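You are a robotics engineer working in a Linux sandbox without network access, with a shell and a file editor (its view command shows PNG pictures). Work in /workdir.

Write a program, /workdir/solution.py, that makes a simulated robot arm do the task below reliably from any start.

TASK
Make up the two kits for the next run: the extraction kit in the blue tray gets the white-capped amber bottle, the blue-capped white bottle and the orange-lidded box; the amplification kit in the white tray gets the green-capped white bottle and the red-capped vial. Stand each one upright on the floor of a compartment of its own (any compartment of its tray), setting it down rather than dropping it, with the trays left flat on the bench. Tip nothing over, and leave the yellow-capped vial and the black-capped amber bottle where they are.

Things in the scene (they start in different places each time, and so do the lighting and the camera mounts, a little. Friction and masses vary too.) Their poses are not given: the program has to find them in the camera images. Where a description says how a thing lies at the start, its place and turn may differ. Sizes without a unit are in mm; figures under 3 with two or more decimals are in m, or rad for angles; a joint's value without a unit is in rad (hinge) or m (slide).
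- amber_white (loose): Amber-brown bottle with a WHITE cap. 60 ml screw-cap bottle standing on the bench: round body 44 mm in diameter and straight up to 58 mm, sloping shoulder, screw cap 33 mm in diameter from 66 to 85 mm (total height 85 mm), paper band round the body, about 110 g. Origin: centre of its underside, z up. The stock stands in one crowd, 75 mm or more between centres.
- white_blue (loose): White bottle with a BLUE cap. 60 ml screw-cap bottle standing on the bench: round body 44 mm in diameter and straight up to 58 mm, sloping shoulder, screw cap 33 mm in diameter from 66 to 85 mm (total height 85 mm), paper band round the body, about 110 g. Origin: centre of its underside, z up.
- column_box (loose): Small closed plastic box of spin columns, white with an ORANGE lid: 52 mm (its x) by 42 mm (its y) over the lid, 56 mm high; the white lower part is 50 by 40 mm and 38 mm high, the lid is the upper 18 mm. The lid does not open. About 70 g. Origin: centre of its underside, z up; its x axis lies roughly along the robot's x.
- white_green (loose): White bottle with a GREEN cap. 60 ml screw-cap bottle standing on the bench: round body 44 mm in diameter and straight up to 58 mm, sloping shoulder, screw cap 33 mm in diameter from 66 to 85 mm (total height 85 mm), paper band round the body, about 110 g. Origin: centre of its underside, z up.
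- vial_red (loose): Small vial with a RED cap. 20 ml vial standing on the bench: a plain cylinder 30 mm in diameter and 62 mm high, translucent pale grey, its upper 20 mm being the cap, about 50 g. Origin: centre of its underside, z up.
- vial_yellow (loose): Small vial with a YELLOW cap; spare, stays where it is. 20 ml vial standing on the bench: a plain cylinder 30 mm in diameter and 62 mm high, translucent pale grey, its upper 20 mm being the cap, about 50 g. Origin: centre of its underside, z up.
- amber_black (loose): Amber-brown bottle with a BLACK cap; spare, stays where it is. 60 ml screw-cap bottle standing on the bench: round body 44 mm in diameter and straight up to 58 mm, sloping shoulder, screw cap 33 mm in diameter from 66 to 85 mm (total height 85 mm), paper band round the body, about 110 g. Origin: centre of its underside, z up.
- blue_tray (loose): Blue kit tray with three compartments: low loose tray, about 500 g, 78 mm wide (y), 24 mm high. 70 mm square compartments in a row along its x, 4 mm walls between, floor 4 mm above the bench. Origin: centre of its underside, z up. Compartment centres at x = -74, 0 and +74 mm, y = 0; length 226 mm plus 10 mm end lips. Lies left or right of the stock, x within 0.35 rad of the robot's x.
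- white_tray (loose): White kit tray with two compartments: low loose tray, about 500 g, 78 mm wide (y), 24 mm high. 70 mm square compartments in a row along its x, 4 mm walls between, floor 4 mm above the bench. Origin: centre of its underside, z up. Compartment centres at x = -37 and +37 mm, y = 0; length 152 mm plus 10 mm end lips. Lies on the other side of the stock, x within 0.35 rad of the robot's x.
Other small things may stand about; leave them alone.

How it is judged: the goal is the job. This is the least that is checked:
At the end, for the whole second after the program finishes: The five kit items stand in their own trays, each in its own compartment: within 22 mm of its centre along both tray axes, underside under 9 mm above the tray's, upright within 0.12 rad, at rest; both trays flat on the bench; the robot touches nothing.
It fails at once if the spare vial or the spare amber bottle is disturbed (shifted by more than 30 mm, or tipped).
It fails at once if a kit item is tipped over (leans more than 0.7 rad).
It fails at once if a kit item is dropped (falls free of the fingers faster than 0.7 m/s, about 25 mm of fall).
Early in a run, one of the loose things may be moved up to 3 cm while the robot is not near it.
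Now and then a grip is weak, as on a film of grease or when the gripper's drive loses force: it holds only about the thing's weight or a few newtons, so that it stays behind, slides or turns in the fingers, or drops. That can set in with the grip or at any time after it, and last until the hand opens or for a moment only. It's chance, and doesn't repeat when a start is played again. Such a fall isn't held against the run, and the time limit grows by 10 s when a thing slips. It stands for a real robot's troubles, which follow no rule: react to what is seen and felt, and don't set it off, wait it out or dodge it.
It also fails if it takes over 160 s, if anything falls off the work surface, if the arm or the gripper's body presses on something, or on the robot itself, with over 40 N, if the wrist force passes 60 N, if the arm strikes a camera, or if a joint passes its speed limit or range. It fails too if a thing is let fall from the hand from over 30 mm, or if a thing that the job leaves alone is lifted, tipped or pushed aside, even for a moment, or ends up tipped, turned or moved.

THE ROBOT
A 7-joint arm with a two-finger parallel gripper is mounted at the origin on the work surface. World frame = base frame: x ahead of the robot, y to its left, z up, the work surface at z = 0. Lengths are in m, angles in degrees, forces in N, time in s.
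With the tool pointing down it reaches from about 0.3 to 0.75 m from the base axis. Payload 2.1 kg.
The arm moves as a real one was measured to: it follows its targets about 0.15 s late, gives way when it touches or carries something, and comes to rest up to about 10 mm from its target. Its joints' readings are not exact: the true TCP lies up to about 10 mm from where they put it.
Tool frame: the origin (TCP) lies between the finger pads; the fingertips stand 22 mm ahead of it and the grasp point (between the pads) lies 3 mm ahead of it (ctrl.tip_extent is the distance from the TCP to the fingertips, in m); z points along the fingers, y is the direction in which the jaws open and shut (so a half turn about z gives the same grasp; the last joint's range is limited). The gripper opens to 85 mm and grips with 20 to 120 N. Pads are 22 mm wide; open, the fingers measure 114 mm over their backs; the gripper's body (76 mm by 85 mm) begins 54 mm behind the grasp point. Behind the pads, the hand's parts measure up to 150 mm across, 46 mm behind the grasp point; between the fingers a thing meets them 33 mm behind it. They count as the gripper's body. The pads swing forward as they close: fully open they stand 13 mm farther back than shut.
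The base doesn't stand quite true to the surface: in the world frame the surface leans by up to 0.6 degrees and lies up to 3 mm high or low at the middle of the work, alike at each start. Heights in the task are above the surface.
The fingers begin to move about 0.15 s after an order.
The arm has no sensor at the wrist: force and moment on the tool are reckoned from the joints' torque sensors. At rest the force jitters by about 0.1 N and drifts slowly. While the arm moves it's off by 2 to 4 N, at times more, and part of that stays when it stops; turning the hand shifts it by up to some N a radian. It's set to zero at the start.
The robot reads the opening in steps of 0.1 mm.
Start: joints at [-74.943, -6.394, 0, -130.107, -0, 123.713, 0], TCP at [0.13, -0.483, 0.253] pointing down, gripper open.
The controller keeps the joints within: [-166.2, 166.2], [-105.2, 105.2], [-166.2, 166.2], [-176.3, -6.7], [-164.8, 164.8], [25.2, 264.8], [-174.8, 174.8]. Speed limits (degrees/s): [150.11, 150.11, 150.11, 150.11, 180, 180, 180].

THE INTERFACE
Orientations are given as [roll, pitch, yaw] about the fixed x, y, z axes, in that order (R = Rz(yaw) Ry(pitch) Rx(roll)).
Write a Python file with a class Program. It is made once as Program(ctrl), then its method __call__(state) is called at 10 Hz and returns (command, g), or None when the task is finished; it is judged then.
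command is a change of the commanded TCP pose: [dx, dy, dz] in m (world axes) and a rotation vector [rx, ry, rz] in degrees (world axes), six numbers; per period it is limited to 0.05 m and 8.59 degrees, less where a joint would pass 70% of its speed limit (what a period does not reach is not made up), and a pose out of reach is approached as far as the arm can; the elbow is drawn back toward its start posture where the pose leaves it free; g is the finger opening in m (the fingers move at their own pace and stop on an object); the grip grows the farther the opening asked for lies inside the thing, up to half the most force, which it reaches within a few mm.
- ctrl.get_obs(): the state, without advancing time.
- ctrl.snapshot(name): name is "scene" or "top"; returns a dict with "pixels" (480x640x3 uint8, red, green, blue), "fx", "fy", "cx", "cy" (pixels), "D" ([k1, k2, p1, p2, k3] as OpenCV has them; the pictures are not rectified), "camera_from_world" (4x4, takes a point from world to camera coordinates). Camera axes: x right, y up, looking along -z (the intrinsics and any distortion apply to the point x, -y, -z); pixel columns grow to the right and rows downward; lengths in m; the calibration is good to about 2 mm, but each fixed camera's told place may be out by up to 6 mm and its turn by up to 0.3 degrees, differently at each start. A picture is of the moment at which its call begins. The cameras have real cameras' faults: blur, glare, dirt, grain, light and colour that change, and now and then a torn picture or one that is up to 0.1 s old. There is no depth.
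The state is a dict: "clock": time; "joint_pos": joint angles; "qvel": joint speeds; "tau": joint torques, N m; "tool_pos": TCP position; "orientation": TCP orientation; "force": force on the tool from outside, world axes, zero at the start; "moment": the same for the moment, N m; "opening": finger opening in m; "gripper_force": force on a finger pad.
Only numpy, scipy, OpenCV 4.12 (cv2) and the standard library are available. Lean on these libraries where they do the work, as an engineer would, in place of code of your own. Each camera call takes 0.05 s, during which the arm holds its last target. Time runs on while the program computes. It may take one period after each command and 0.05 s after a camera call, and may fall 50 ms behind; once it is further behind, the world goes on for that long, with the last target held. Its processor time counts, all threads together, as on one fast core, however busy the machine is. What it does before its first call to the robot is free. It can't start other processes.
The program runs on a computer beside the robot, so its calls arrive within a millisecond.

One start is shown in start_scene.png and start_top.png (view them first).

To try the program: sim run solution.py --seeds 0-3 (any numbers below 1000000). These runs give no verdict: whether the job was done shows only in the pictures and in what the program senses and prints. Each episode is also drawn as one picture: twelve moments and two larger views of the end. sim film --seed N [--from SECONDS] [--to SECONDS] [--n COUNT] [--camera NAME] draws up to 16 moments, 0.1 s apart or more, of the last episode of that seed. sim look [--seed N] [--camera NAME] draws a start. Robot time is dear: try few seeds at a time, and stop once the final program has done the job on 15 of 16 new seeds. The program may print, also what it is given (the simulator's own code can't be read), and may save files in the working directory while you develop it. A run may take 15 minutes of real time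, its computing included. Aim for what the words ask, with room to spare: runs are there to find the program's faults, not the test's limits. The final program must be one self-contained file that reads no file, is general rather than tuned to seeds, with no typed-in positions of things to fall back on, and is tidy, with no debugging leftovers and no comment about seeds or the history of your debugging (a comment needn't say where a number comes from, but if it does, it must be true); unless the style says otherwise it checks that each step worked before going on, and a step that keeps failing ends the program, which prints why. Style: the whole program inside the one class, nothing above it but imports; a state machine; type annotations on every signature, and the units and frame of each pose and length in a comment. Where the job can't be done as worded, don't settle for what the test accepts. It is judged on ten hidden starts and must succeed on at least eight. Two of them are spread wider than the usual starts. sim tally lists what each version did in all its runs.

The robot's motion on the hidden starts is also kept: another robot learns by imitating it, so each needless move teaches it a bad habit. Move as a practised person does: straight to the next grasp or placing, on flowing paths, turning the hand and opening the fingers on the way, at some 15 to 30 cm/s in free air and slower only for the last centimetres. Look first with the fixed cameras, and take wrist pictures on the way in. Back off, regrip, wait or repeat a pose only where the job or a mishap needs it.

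View /workdir/start_scene.png

View /workdir/start_top.png

```bash
cd /workdir; ls -la; sim --help; sim run --help; sim look --help; sim film --help; nproc; python3 -c "import cv2,scipy,numpy;print(cv2.__version__,scipy.__version__,numpy.__version__)"
```

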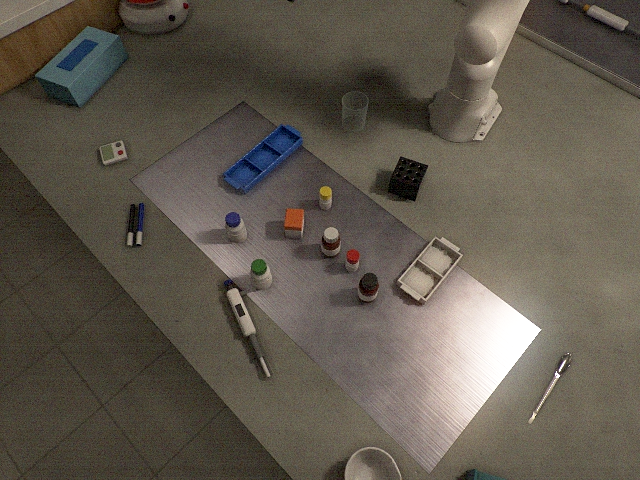

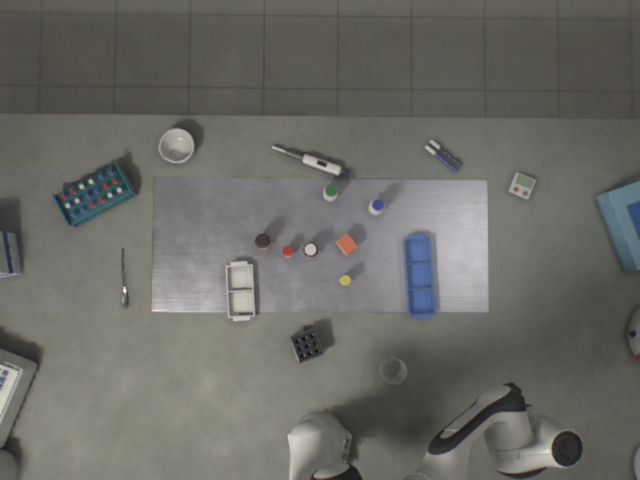

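```text
total 916
drwxr-xr-x  3 agent agent   4096 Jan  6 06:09 .
drwxr-xr-x 23 root  root    4096 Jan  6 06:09 ..
drwxr-xr-x  2 agent agent   4096 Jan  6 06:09 pics
-rw-r--r--  1 agent agent 626997 Jan  1  1970 start_scene.png
-rw-r--r--  1 agent agent 293609 Jan  1  1970 start_top.png
usage: sim [-h] {run,look,film,tally} ...

positional arguments:
  {run,look,film,tally}

options:
  -h, --help            show this help message and exit
usage: sim run [-h] [--seeds SEEDS] [--film] program

positional arguments:
  program

options:
  -h, --help     show this help message and exit
  --seeds SEEDS
  --film
usage: sim look [-h] [--seed SEED] [--camera CAMERA]

options:
  -h, --help       show this help message and exit
  --seed SEED
  --camera CAMERA
usage: sim film [-h] [--seed SEED] [--from START] [--to STOP] [--n N]
                [--camera CAMERA]

options:
  -h, --help       show this help message and exit
  --seed SEED
  --from START
  --to STOP
  --n N
  --camera CAMERA
4
4.12.0 1.16.1 2.3.5
```

```bash
cd /workdir; mkdir -p data; cat > probe.py <<'E'
import numpy as np, pickle, time, os
class Program:
    def __init__(s, ctrl):
        s.c=ctrl
    def __call__(s, st):
        print(st, s.c.tip_extent, [a for a in dir(s.c) if not a.startswith('_')])
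        out=[]
        for i in range(4):
            for n in ('top','scene'):
                d=s.c.snapshot(n); d['name']=n; out.append(d)
        for d in out[:2]: print({k:v for k,v in d.items() if k!='pixels'})
        pickle.dump(out,open('/workdir/data/p_%d.pkl'%int(time.time()*1000),'wb'))
        return None
E
time sim run probe.py --seeds 0-1; ls data pics
```

```text
seed 0: ran (1.7 s)
  peaks (forces smoothed over 0.04 s; joint_speed as a share of its limit): {'wrist_N': 0.04, 'joint_speed': 0.0}
  printed:
    {'clock': 0.0, 'joint_pos': array([-7.49430244e+01, -6.43476075e+00,  2.76510530e-04, -1.30195830e+02,
            9.13501348e-07,  1.23714084e+02,  2.59494652e-04]), 'qvel': array([-0.03526144, -0.01696138, -0.03056682,  0.00168257,  0.01289311,
            0.07098214,  0.02122366]), 'tau': array([  0.17494313, -26.83118466,   0.16244609,  23.0879881 ,
             0.66308259,   2.45318239,   0.09708156]), 'tool_pos': array([ 0.1297477 , -0.48229699,  0.25296982]), 'orientation': array([ 1.79999970e+02,  4.69850308e-02, -7.49430096e+01]), 'force': array([0., 0., 0.]), 'moment': array([-0.00223334, -0.00144461, -0.0033593 ]), 'gripper_force': 0.0, 'opening': 0.08542799999999999} 0.022 ['PlanningError', 'get_obs', 'snapshot', 'tip_extent']
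    {'fx': 590.0, 'fy': 590.0, 'cx': 324.4, 'cy': 246.8, 'D': array([0., 0., 0., 0., 0.]), 'camera_from_world': array([[ 1.11282391e-02, -9.99937625e-01,  9.53132716e-04,
            -1.12572764e-02],
           [ 9.98727636e-01,  1.11616498e-02,  4.91785193e-02,
            -5.31204082e-01],
           [-4.91860903e-02,  4.04649663e-04,  9.98789550e-01,
            -1.72127534e+00],
           [ 0.00000000e+00,  0.00000000e+00,  0.00000000e+00,
             1.00000000e+00]]), 'name': 'top'}
    {'fx': 463.7066666666666, 'fy': 463.8733333333333, 'cx': 321.42, 'cy': 239.59333333333333, 'D': array([ 8.700e-03, -5.664e-02, -3.500e-04,  8.000e-05,  3.764e-02]), 'camera_from_world': array([[-0.6827811 ,  0.73053901,  0.01107796,  0.36206155],
           [-0.62723774, -0.59387376,  0.50387178,  0.30699382],
           [ 0.3746769 ,  0.33708561,  0.86370742, -1.31610839],
           [ 0.        ,  0.        ,  0.        ,  1.        ]]), 'name': 'scene'}
seed 1: ran (1.76 s, 0.06 s of it while the program computed)
  peaks (forces smoothed over 0.04 s; joint_speed as a share of its limit): {'wrist_N': 0.04, 'joint_speed': 0.0}
  printed:
    {'clock': 0.0, 'joint_pos': array([-7.49428487e+01, -6.43459973e+00,  3.14864168e-05, -1.30196005e+02,
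            5.05455493e-05,  1.23714549e+02, -8.77819329e-05]), 'qvel': array([-0.02989666, -0.00333675,  0.03942718,  0.03342036,  0.01749827,
            0.04313473,  0.03173424]), 'tau': array([  0.18276775, -26.77296205,   0.19043582,  23.15729562,
             0.71494657,   2.47554396,   0.09616995]), 'tool_pos': array([ 0.12974747, -0.48229771,  0.25296775]), 'orientation': array([-1.79999961e+02,  4.68562082e-02, -7.49427577e+01]), 'force': array([0., 0., 0.]), 'moment': array([ 0.00331499, -0.00758455,  0.00224397]), 'gripper_force': 0.0, 'opening': 0.08542799999999999} 0.022 ['PlanningError', 'get_obs', 'snapshot', 'tip_extent']
    {'fx': 590.0, 'fy': 590.0, 'cx': 324.4, 'cy': 246.8, 'D': array([0., 0., 0., 0., 0.]), 'camera_from_world': array([[ 0.01446171, -0.99975505,  0.01675406, -0.01935977],
           [ 0.99856425,  0.01530476,  0.05133424, -0.53346483],
           [-0.05157809,  0.01598762,  0.99854098, -1.70196544],
           [ 0.        ,  0.        ,  0.        ,  1.        ]]), 'name': 'top'}
    {'fx': 463.7066666666666, 'fy': 463.8733333333333, 'cx': 321.42, 'cy': 239.59333333333333, 'D': array([ 8.700e-03, -5.664e-02, -3.500e-04,  8.000e-05,  3.764e-02]), 'camera_from_world': array([[-0.72149311,  0.69240014, -0.0054529 ,  0.40233316],
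           [-0.6053161 , -0.62688703,  0.4905151 ,  0.31468816],
           [ 0.33621437,  0.357204  ,  0.87141563, -1.29759756],
           [ 0.        ,  0.        ,  0.        ,  1.        ]]), 'name': 'scene'}
2 run
data:
p_1799215862091.pkl
p_1799215862547.pkl

pics:

real	0m32.487s
user	0m0.048s
sys	0m0.015s
```

```bash
cd /workdir; ls -R run* pics; time sim look --seed 3; sim look --seed 3 --camera top;  ls pics; sim tally
```

```bash
cd /workdir; time sim run probe.py --seeds 2-15 | grep -v '^  '; ls data
```

```text
pics:
picture: /workdir/pics/look_1.png
picture: /workdir/pics/look_2.png
look_1.png
look_2.png
version 1, probe.py: 2 runs, on seeds 0-1; peak wrist force 0 N, highest fall 0 mm, largest shift of a thing to be left alone 0 mm
The program as it stands hasn't run.
ls: cannot access 'run*': No such file or directory

real	0m14.035s
user	0m0.038s
sys	0m0.008s
```

```text
seed 2: ran (1.7 s)
seed 3: ran (2.0 s, 0.3 s of it while the program computed)
seed 4: ran (1.77 s, 0.07 s of it while the program computed)
seed 5: ran (1.7 s)
seed 6: ran (1.75 s, 0.05 s of it while the program computed)
seed 7: ran (1.7 s)
seed 8: ran (1.7 s)
seed 9: ran (1.7 s)
seed 10: ran (1.7 s)
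seed 11: ran (1.77 s, 0.07 s of it while the program computed)
seed 12: ran (1.84 s, 0.14 s of it while the program computed)
seed 13: ran (1.93 s, 0.23 s of it while the program computed)
seed 14: ran (1.7 s)
seed 15: ran (1.7 s)
14 run
p_1799215862091.pkl
p_1799215862547.pkl
p_1799215924090.pkl
p_1799215938292.pkl
p_1799215938453.pkl
p_1799215939314.pkl
p_1799215954360.pkl
p_1799215963363.pkl
p_1799215971196.pkl
p_1799215973168.pkl
p_1799215984002.pkl
p_1799215987817.pkl
p_1799216001820.pkl
p_1799216009594.pkl
p_1799216015709.pkl
p_1799216021254.pkl

real	2m16.114s
user	0m0.050s
sys	0m0.000s
```

```bash
cd /workdir; cat > mont.py <<'E'
import pickle,glob,cv2,numpy as np
fs=sorted(glob.glob('data/p_*.pkl'))
for name,k in(('top',0),('scene',1)):
    ims=[]
    for f in fs:
        d=pickle.load(open(f,'rb'))
        im=d[k]['pixels'][:,:,::-1]
        ims.append(im[130:370,130:530] if k==0 else im[70:400,110:560])
    for h in range(2):
        m=np.vstack([np.hstack(ims[h*8+r*2:h*8+r*2+2]) for r in range(4)])
        m=cv2.resize(m,None,fx=1.6 if k==0 else 1.3,fy=1.6 if k==0 else 1.3,interpolation=cv2.INTER_CUBIC)
        cv2.imwrite(f'pics/m_{name}{h}.png',m)
E
python3 mont.py
```

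View /workdir/pics/m_top0.png

View /workdir/pics/m_top1.png

View /workdir/pics/m_scene0.png

View /workdir/pics/m_scene1.png

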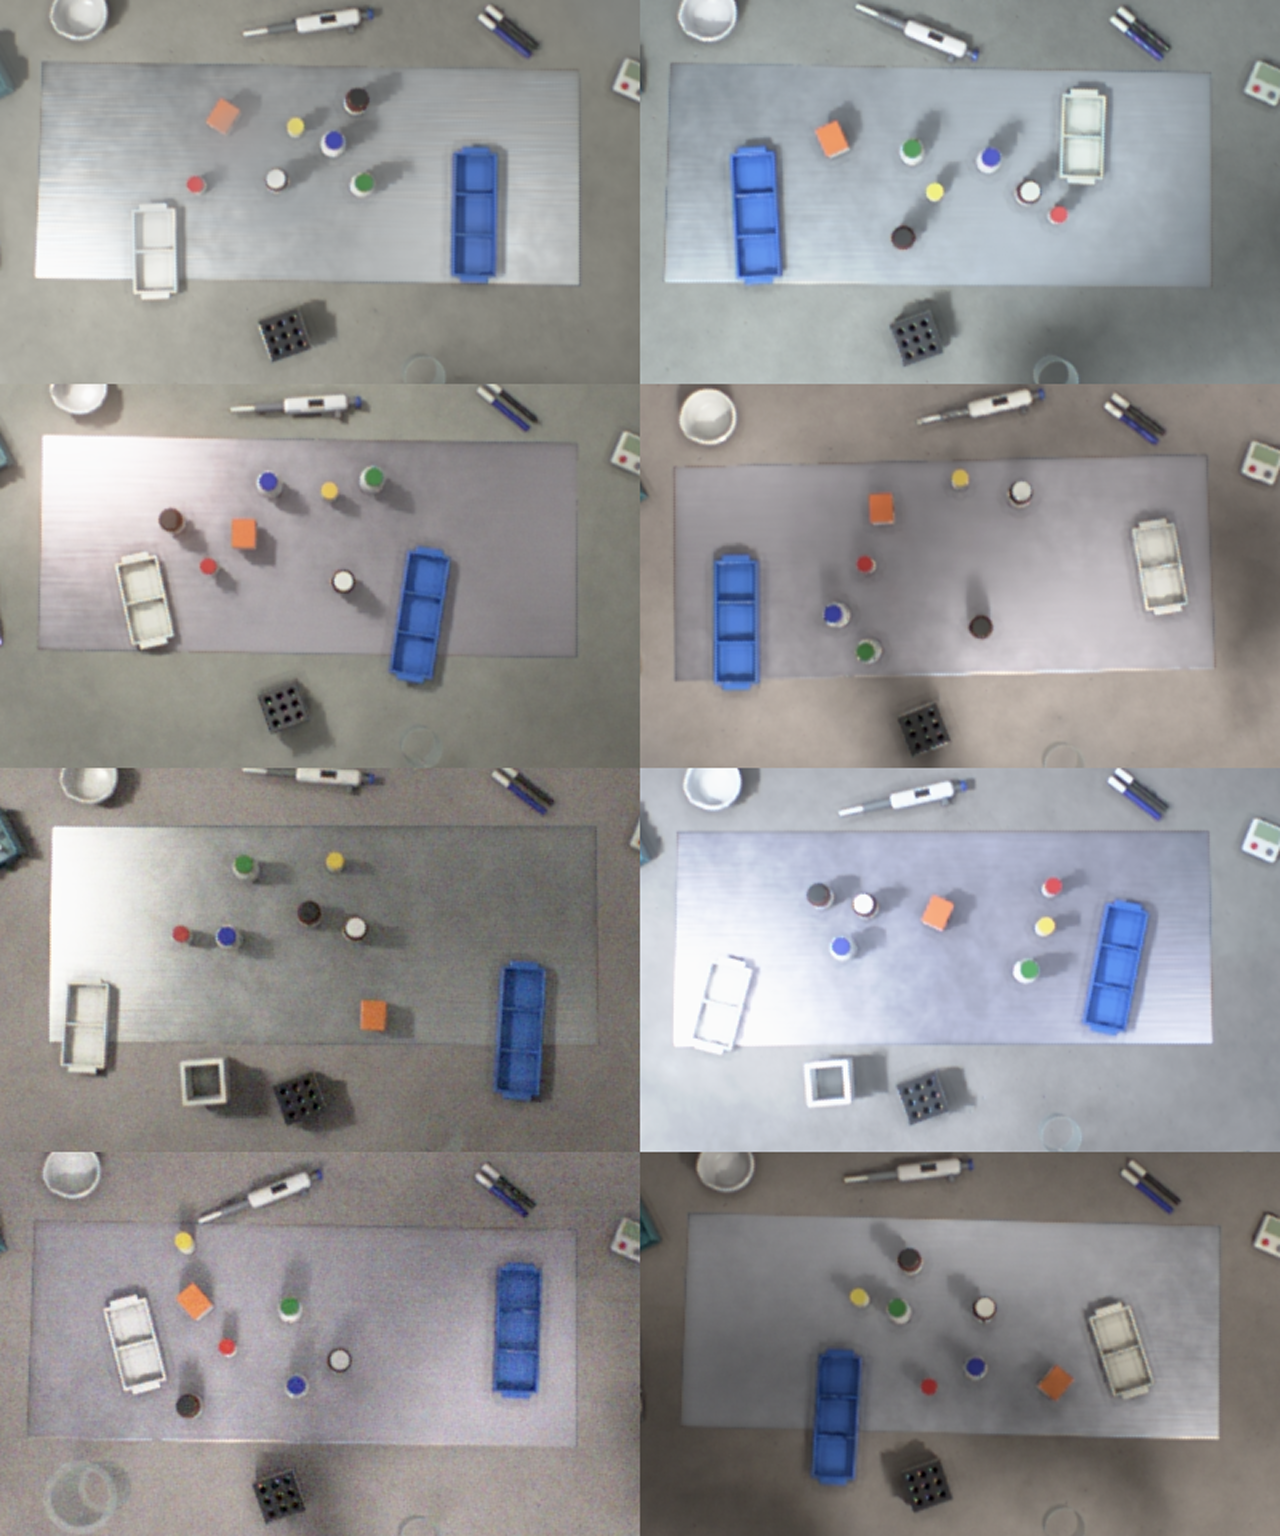

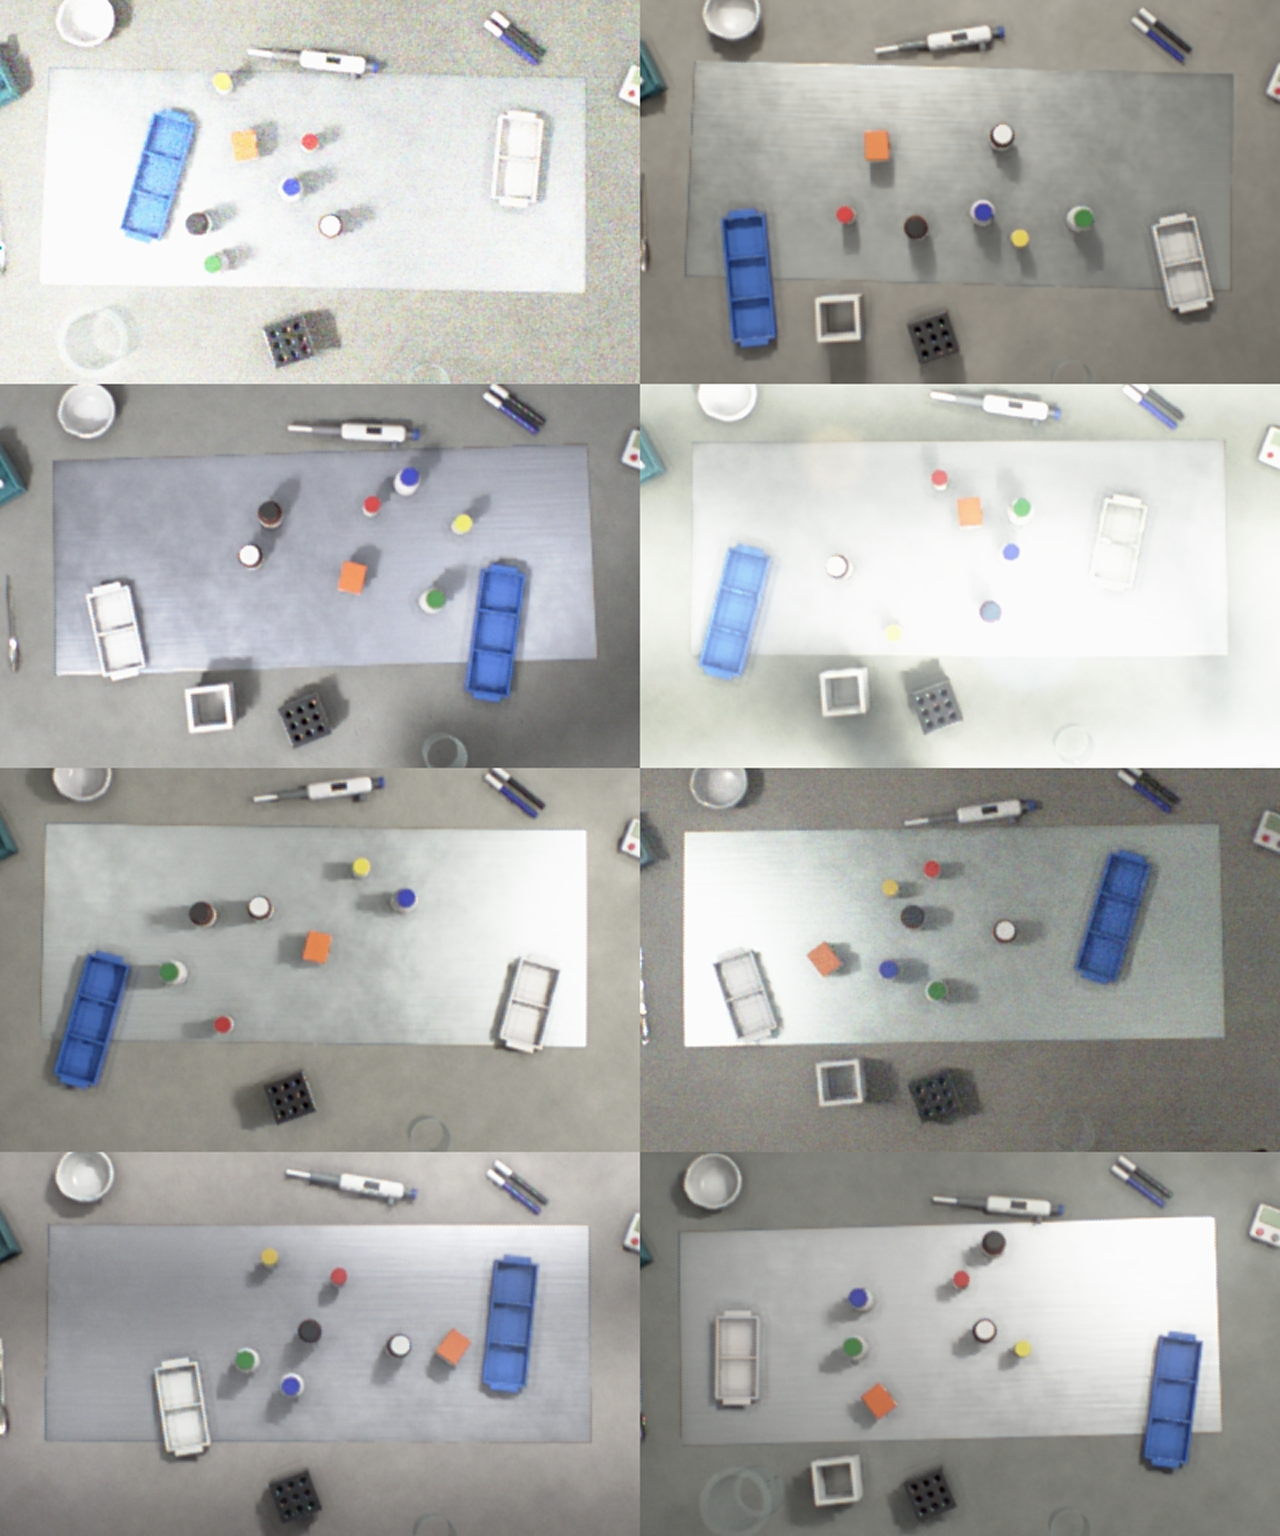

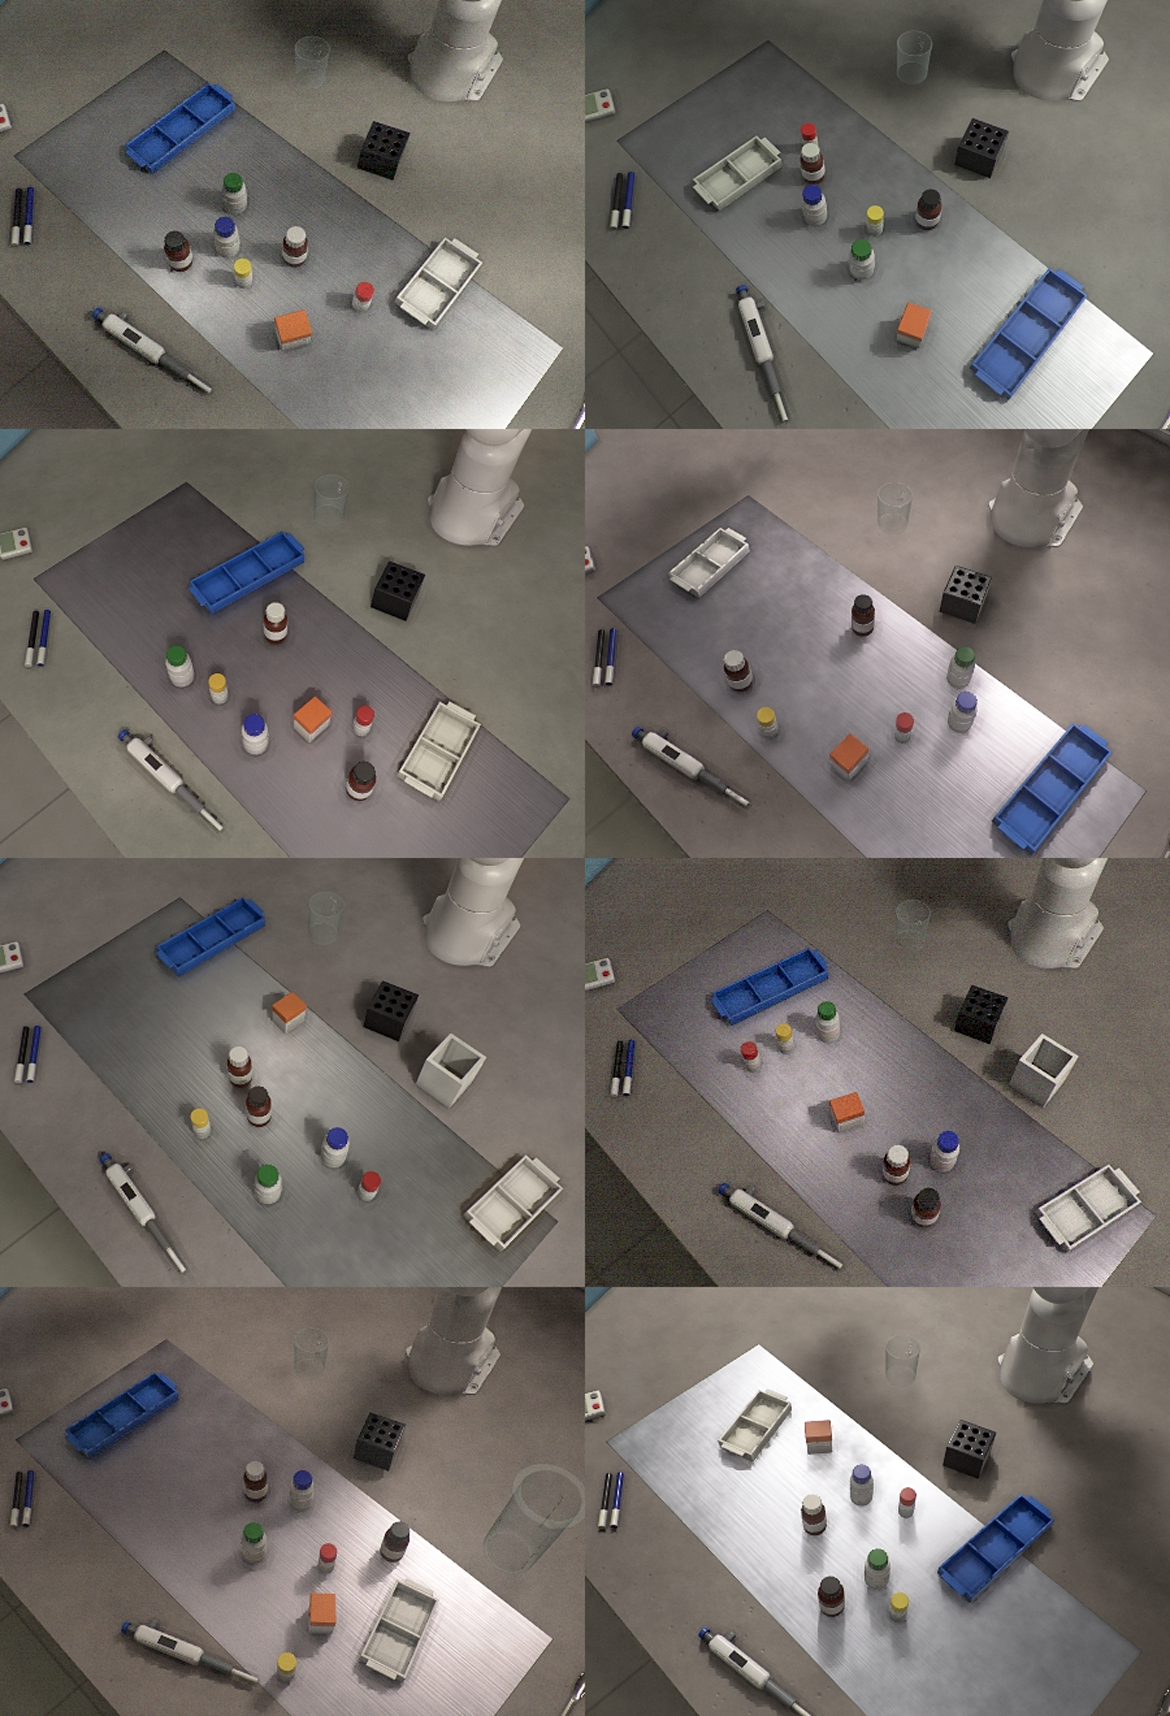

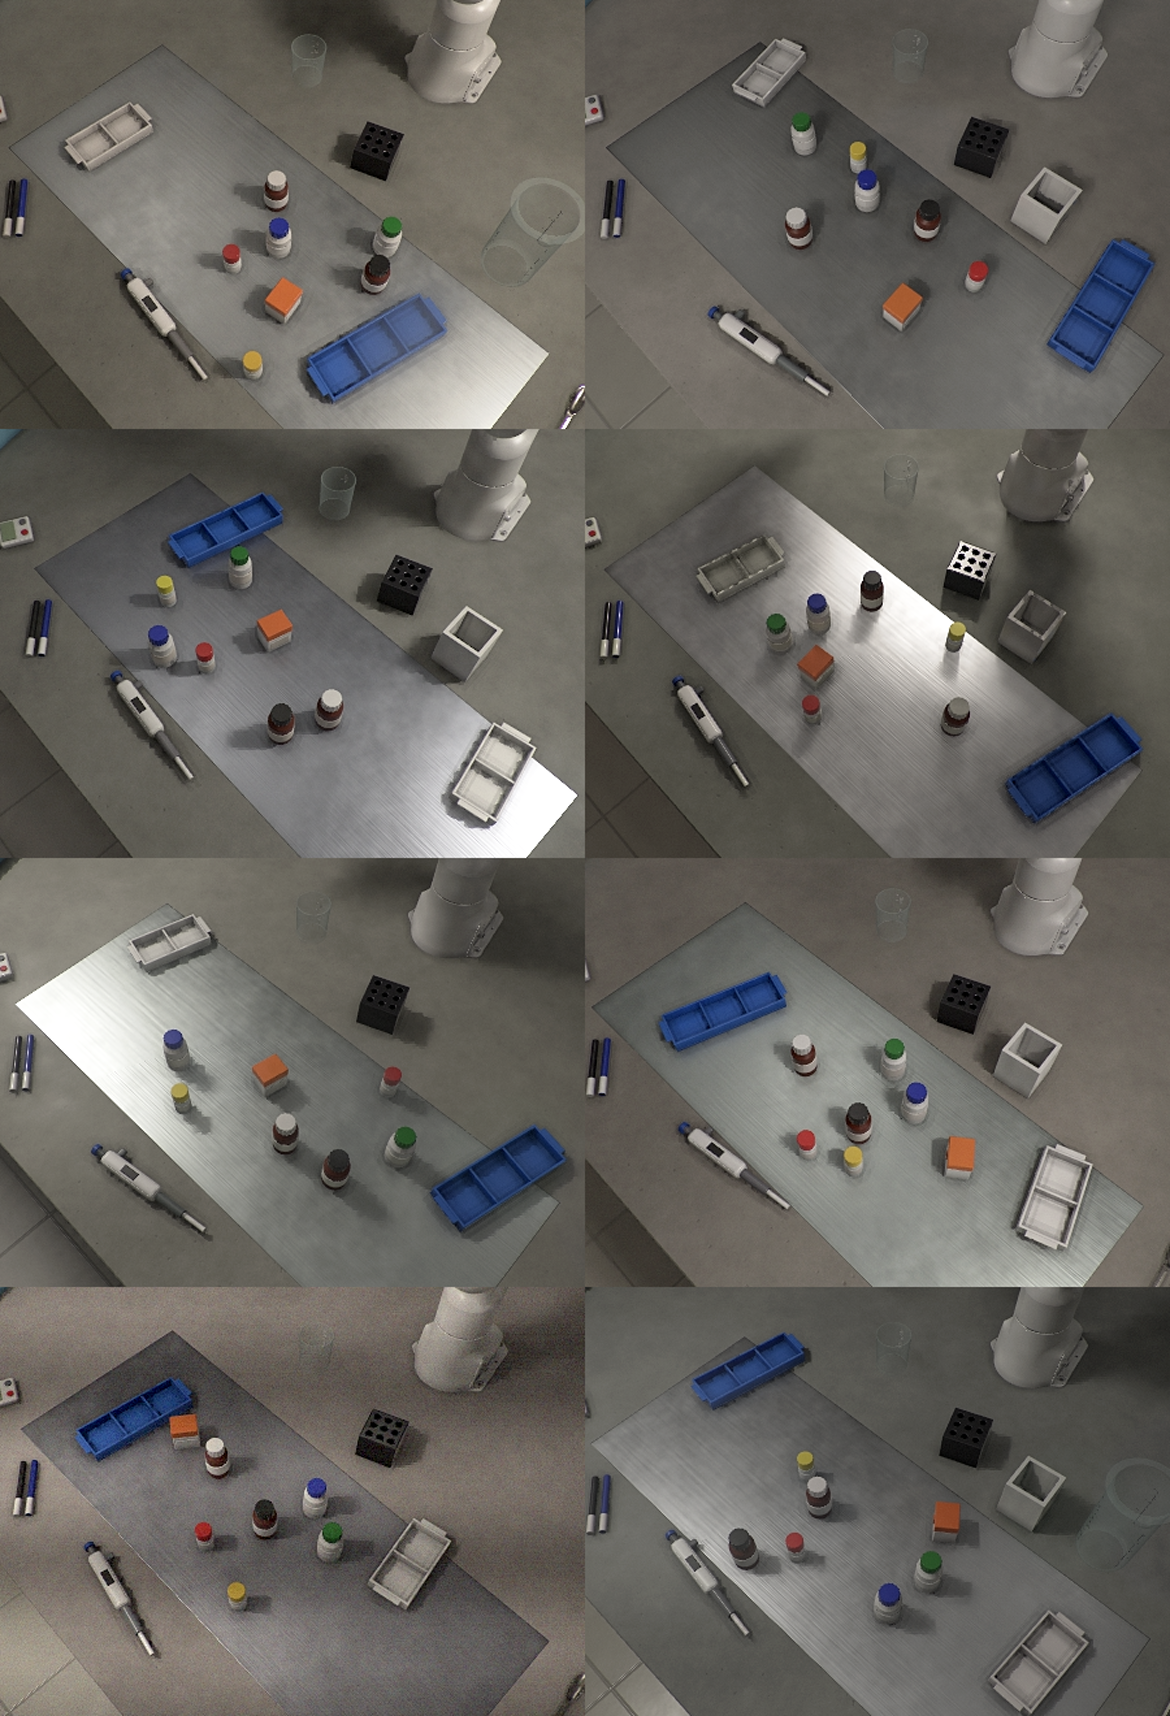

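```bash
cd /workdir; cat > probe2.py <<'E'
import numpy as np, pickle, time
from scipy.spatial.transform import Rotation as R
class Program:
    def __init__(s, ctrl):
        s.c=ctrl; s.g=s.run(); s.log=[]; s.pics=[]
    def __call__(s, st):
        s.st=st
        r=next(s.g,None)
        if r is None: pickle.dump((s.log,s.pics),open('/workdir/data/h_%d.pkl'%int(time.time()*1000),'wb'))
        else: s.log.append((st,s.p.copy(),s.yaw,r[1]))
        return r
    def snap(s):
        for n in ('top','scene'):
            st=s.c.get_obs(); d=s.c.snapshot(n); d['name']=n; d['st']=st; s.pics.append(d)
    def run(s):
        s.p=s.st['tool_pos'].copy(); s.yaw=s.st['orientation'][2]
        s.snap()
        for x,y,z,yaw,g in [(.45,-.3,.15,-45,.085),(.6,-.15,.14,0,.06),(.42,0,.14,45,.06),(.65,.1,.14,-45,.04),(.55,.3,.14,0,.085),(.5,0,.14,-90,0.0)]:
            a=s.p.copy(); b=np.array([x,y,z]); y0=s.yaw
            n=int(max(np.linalg.norm(b-a)/.018,abs(yaw-y0)/4.5))+1
            for i in range(1,n+1):
                u=i/n; u=u*u*(3-2*u)
                p=a+(b-a)*u; yw=y0+(yaw-y0)*u
                d=p-s.p; dy=yw-s.yaw; s.p=p; s.yaw=yw
                yield np.r_[d,0,0,dy],g
            for i in range(10): yield np.zeros(6),g
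            print(np.round((s.st['tool_pos']-s.p)*1000,1),np.round(s.st['orientation'],2),np.round(s.st['force'],1),np.round(s.st['joint_pos'],1),s.st['opening'])
            s.snap()
E
time sim run probe2.py --seeds 0-2; ls pics data
```

```text
seed 0: ran (18.3 s)
  peaks (forces smoothed over 0.04 s; joint_speed as a share of its limit): {'wrist_N': 1.19, 'joint_speed': 0.41}
  printed:
    [-4.3  3.3  0.7] [-179.8     0.73  -44.91] [-1.9  0.3 -1.2] [ -45.     8.5   11.3 -128.5   -1.9  136.1   12.5] 0.084996
    [-0.1 -1.7 -1. ] [179.34  -0.95  -0.61] [-6.6 -1.9 -0.8] [ -24.9   21.3   11.5 -112.3   -6.4  134.1   -9.2] 0.060048
    [-0.5 -1.7 -1.9] [-179.27    1.19   44.36] [-3.6 -5.1 -1.7] [ -10.8   -7.4   10.9 -150.5    1.8  141.9  -45.7] 0.060048
    [-1.2 -1.9 -0.1] [-179.23   -0.57  -44.15] [-4.5  0.7 -0.7] [   6.7   26.7    2.1 -103.    -1.2  130.6   53.5] 0.039959999999999996
    [ 1.2 -0.6 -4. ] [179.5    0.94  -0.8 ] [-6.7 -2.8 -0.6] [  20.9   23.9    8.3 -108.    -4.3  130.5   32.1] 0.084996
    [ 0.  -2.5 -4.2] [178.38  -0.63 -89.06] [ 0.5  0.7 -0.8] [   9.1    5.3   -9.2 -135.2    0.3  138.8   88.8] 0.0
seed 1: ran (18.3 s)
  peaks (forces smoothed over 0.04 s; joint_speed as a share of its limit): {'wrist_N': 1.19, 'joint_speed': 0.41}
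  printed:
    [-4.3  3.3  0.7] [-179.8     0.73  -44.91] [ 0.5  3.7 -0.4] [ -45.     8.5   11.3 -128.5   -1.9  136.1   12.5] 0.084996
    [-0.1 -1.6 -1. ] [179.34  -0.95  -0.61] [0.6 5.7 1.4] [ -24.9   21.3   11.5 -112.3   -6.4  134.1   -9.2] 0.060048
    [-0.5 -1.6 -1.9] [-179.27    1.19   44.36] [0.3 5.9 1.4] [ -10.8   -7.4   10.9 -150.5    1.8  141.9  -45.7] 0.060048
    [-1.2 -1.9 -0.1] [-179.23   -0.57  -44.15] [ 2.6  2.6 -0.3] [   6.7   26.7    2.1 -103.    -1.2  130.6   53.5] 0.039959999999999996
    [ 1.2 -0.6 -4. ] [179.5    0.94  -0.8 ] [2.1 5.5 0.1] [  20.9   23.9    8.3 -108.    -4.3  130.5   32.1] 0.084996
    [ 0.  -2.5 -4.2] [178.38  -0.63 -89.06] [-1.4  0.2  0.9] [   9.1    5.3   -9.2 -135.2    0.3  138.8   88.8] 0.0
seed 2: ran (18.3 s)
  peaks (forces smoothed over 0.04 s; joint_speed as a share of its limit): {'wrist_N': 1.19, 'joint_speed': 0.41}
  printed:
    [-4.3  3.3  0.7] [-179.8     0.73  -44.91] [ 1.3 -0.8  0.3] [ -45.     8.5   11.3 -128.5   -1.9  136.1   12.5] 0.084996
    [-0.1 -1.7 -1. ] [179.34  -0.95  -0.61] [-1.   1.7  0.7] [ -24.9   21.3   11.5 -112.3   -6.4  134.1   -9.2] 0.060048
    [-0.5 -1.6 -1.9] [-179.27    1.19   44.36] [-1.4  1.2 -0.7] [ -10.8   -7.4   10.9 -150.5    1.8  141.9  -45.7] 0.060048
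    [-1.2 -1.9 -0.1] [-179.23   -0.57  -44.15] [ 0.3 -0.7  0. ] [   6.7   26.7    2.1 -103.    -1.2  130.6   53.5] 0.039959999999999996
    [ 1.2 -0.6 -4. ] [179.5    0.94  -0.8 ] [ 0.2  0.8 -0.5] [  20.9   23.9    8.3 -108.    -4.3  130.5   32.1] 0.084996
    [ 0.  -2.5 -4.2] [178.38  -0.63 -89.07] [ 0.5 -1.7  0.1] [   9.1    5.3   -9.2 -135.2    0.3  138.8   88.8] 0.0
seed 0 drawn, picture: /workdir/pics/film_19_0.png
seed 1 drawn, picture: /workdir/pics/film_19_1.png
seed 2 drawn, picture: /workdir/pics/film_19_2.png
3 run
data:
h_1799216111289.pkl
h_1799216113135.pkl
h_1799216113642.pkl
p_1799215862091.pkl
p_1799215862547.pkl
p_1799215924090.pkl
p_1799215938292.pkl
p_1799215938453.pkl
p_1799215939314.pkl
p_1799215954360.pkl
p_1799215963363.pkl
p_1799215971196.pkl
p_1799215973168.pkl
p_1799215984002.pkl
p_1799215987817.pkl
p_1799216001820.pkl
p_1799216009594.pkl
p_1799216015709.pkl
p_1799216021254.pkl

pics:
film_19_0.png
film_19_1.png
film_19_2.png
look_1.png
look_2.png
m_scene0.png
m_scene1.png
m_top0.png
m_top1.png

real	0m30.599s
user	0m0.039s
sys	0m0.008s
```

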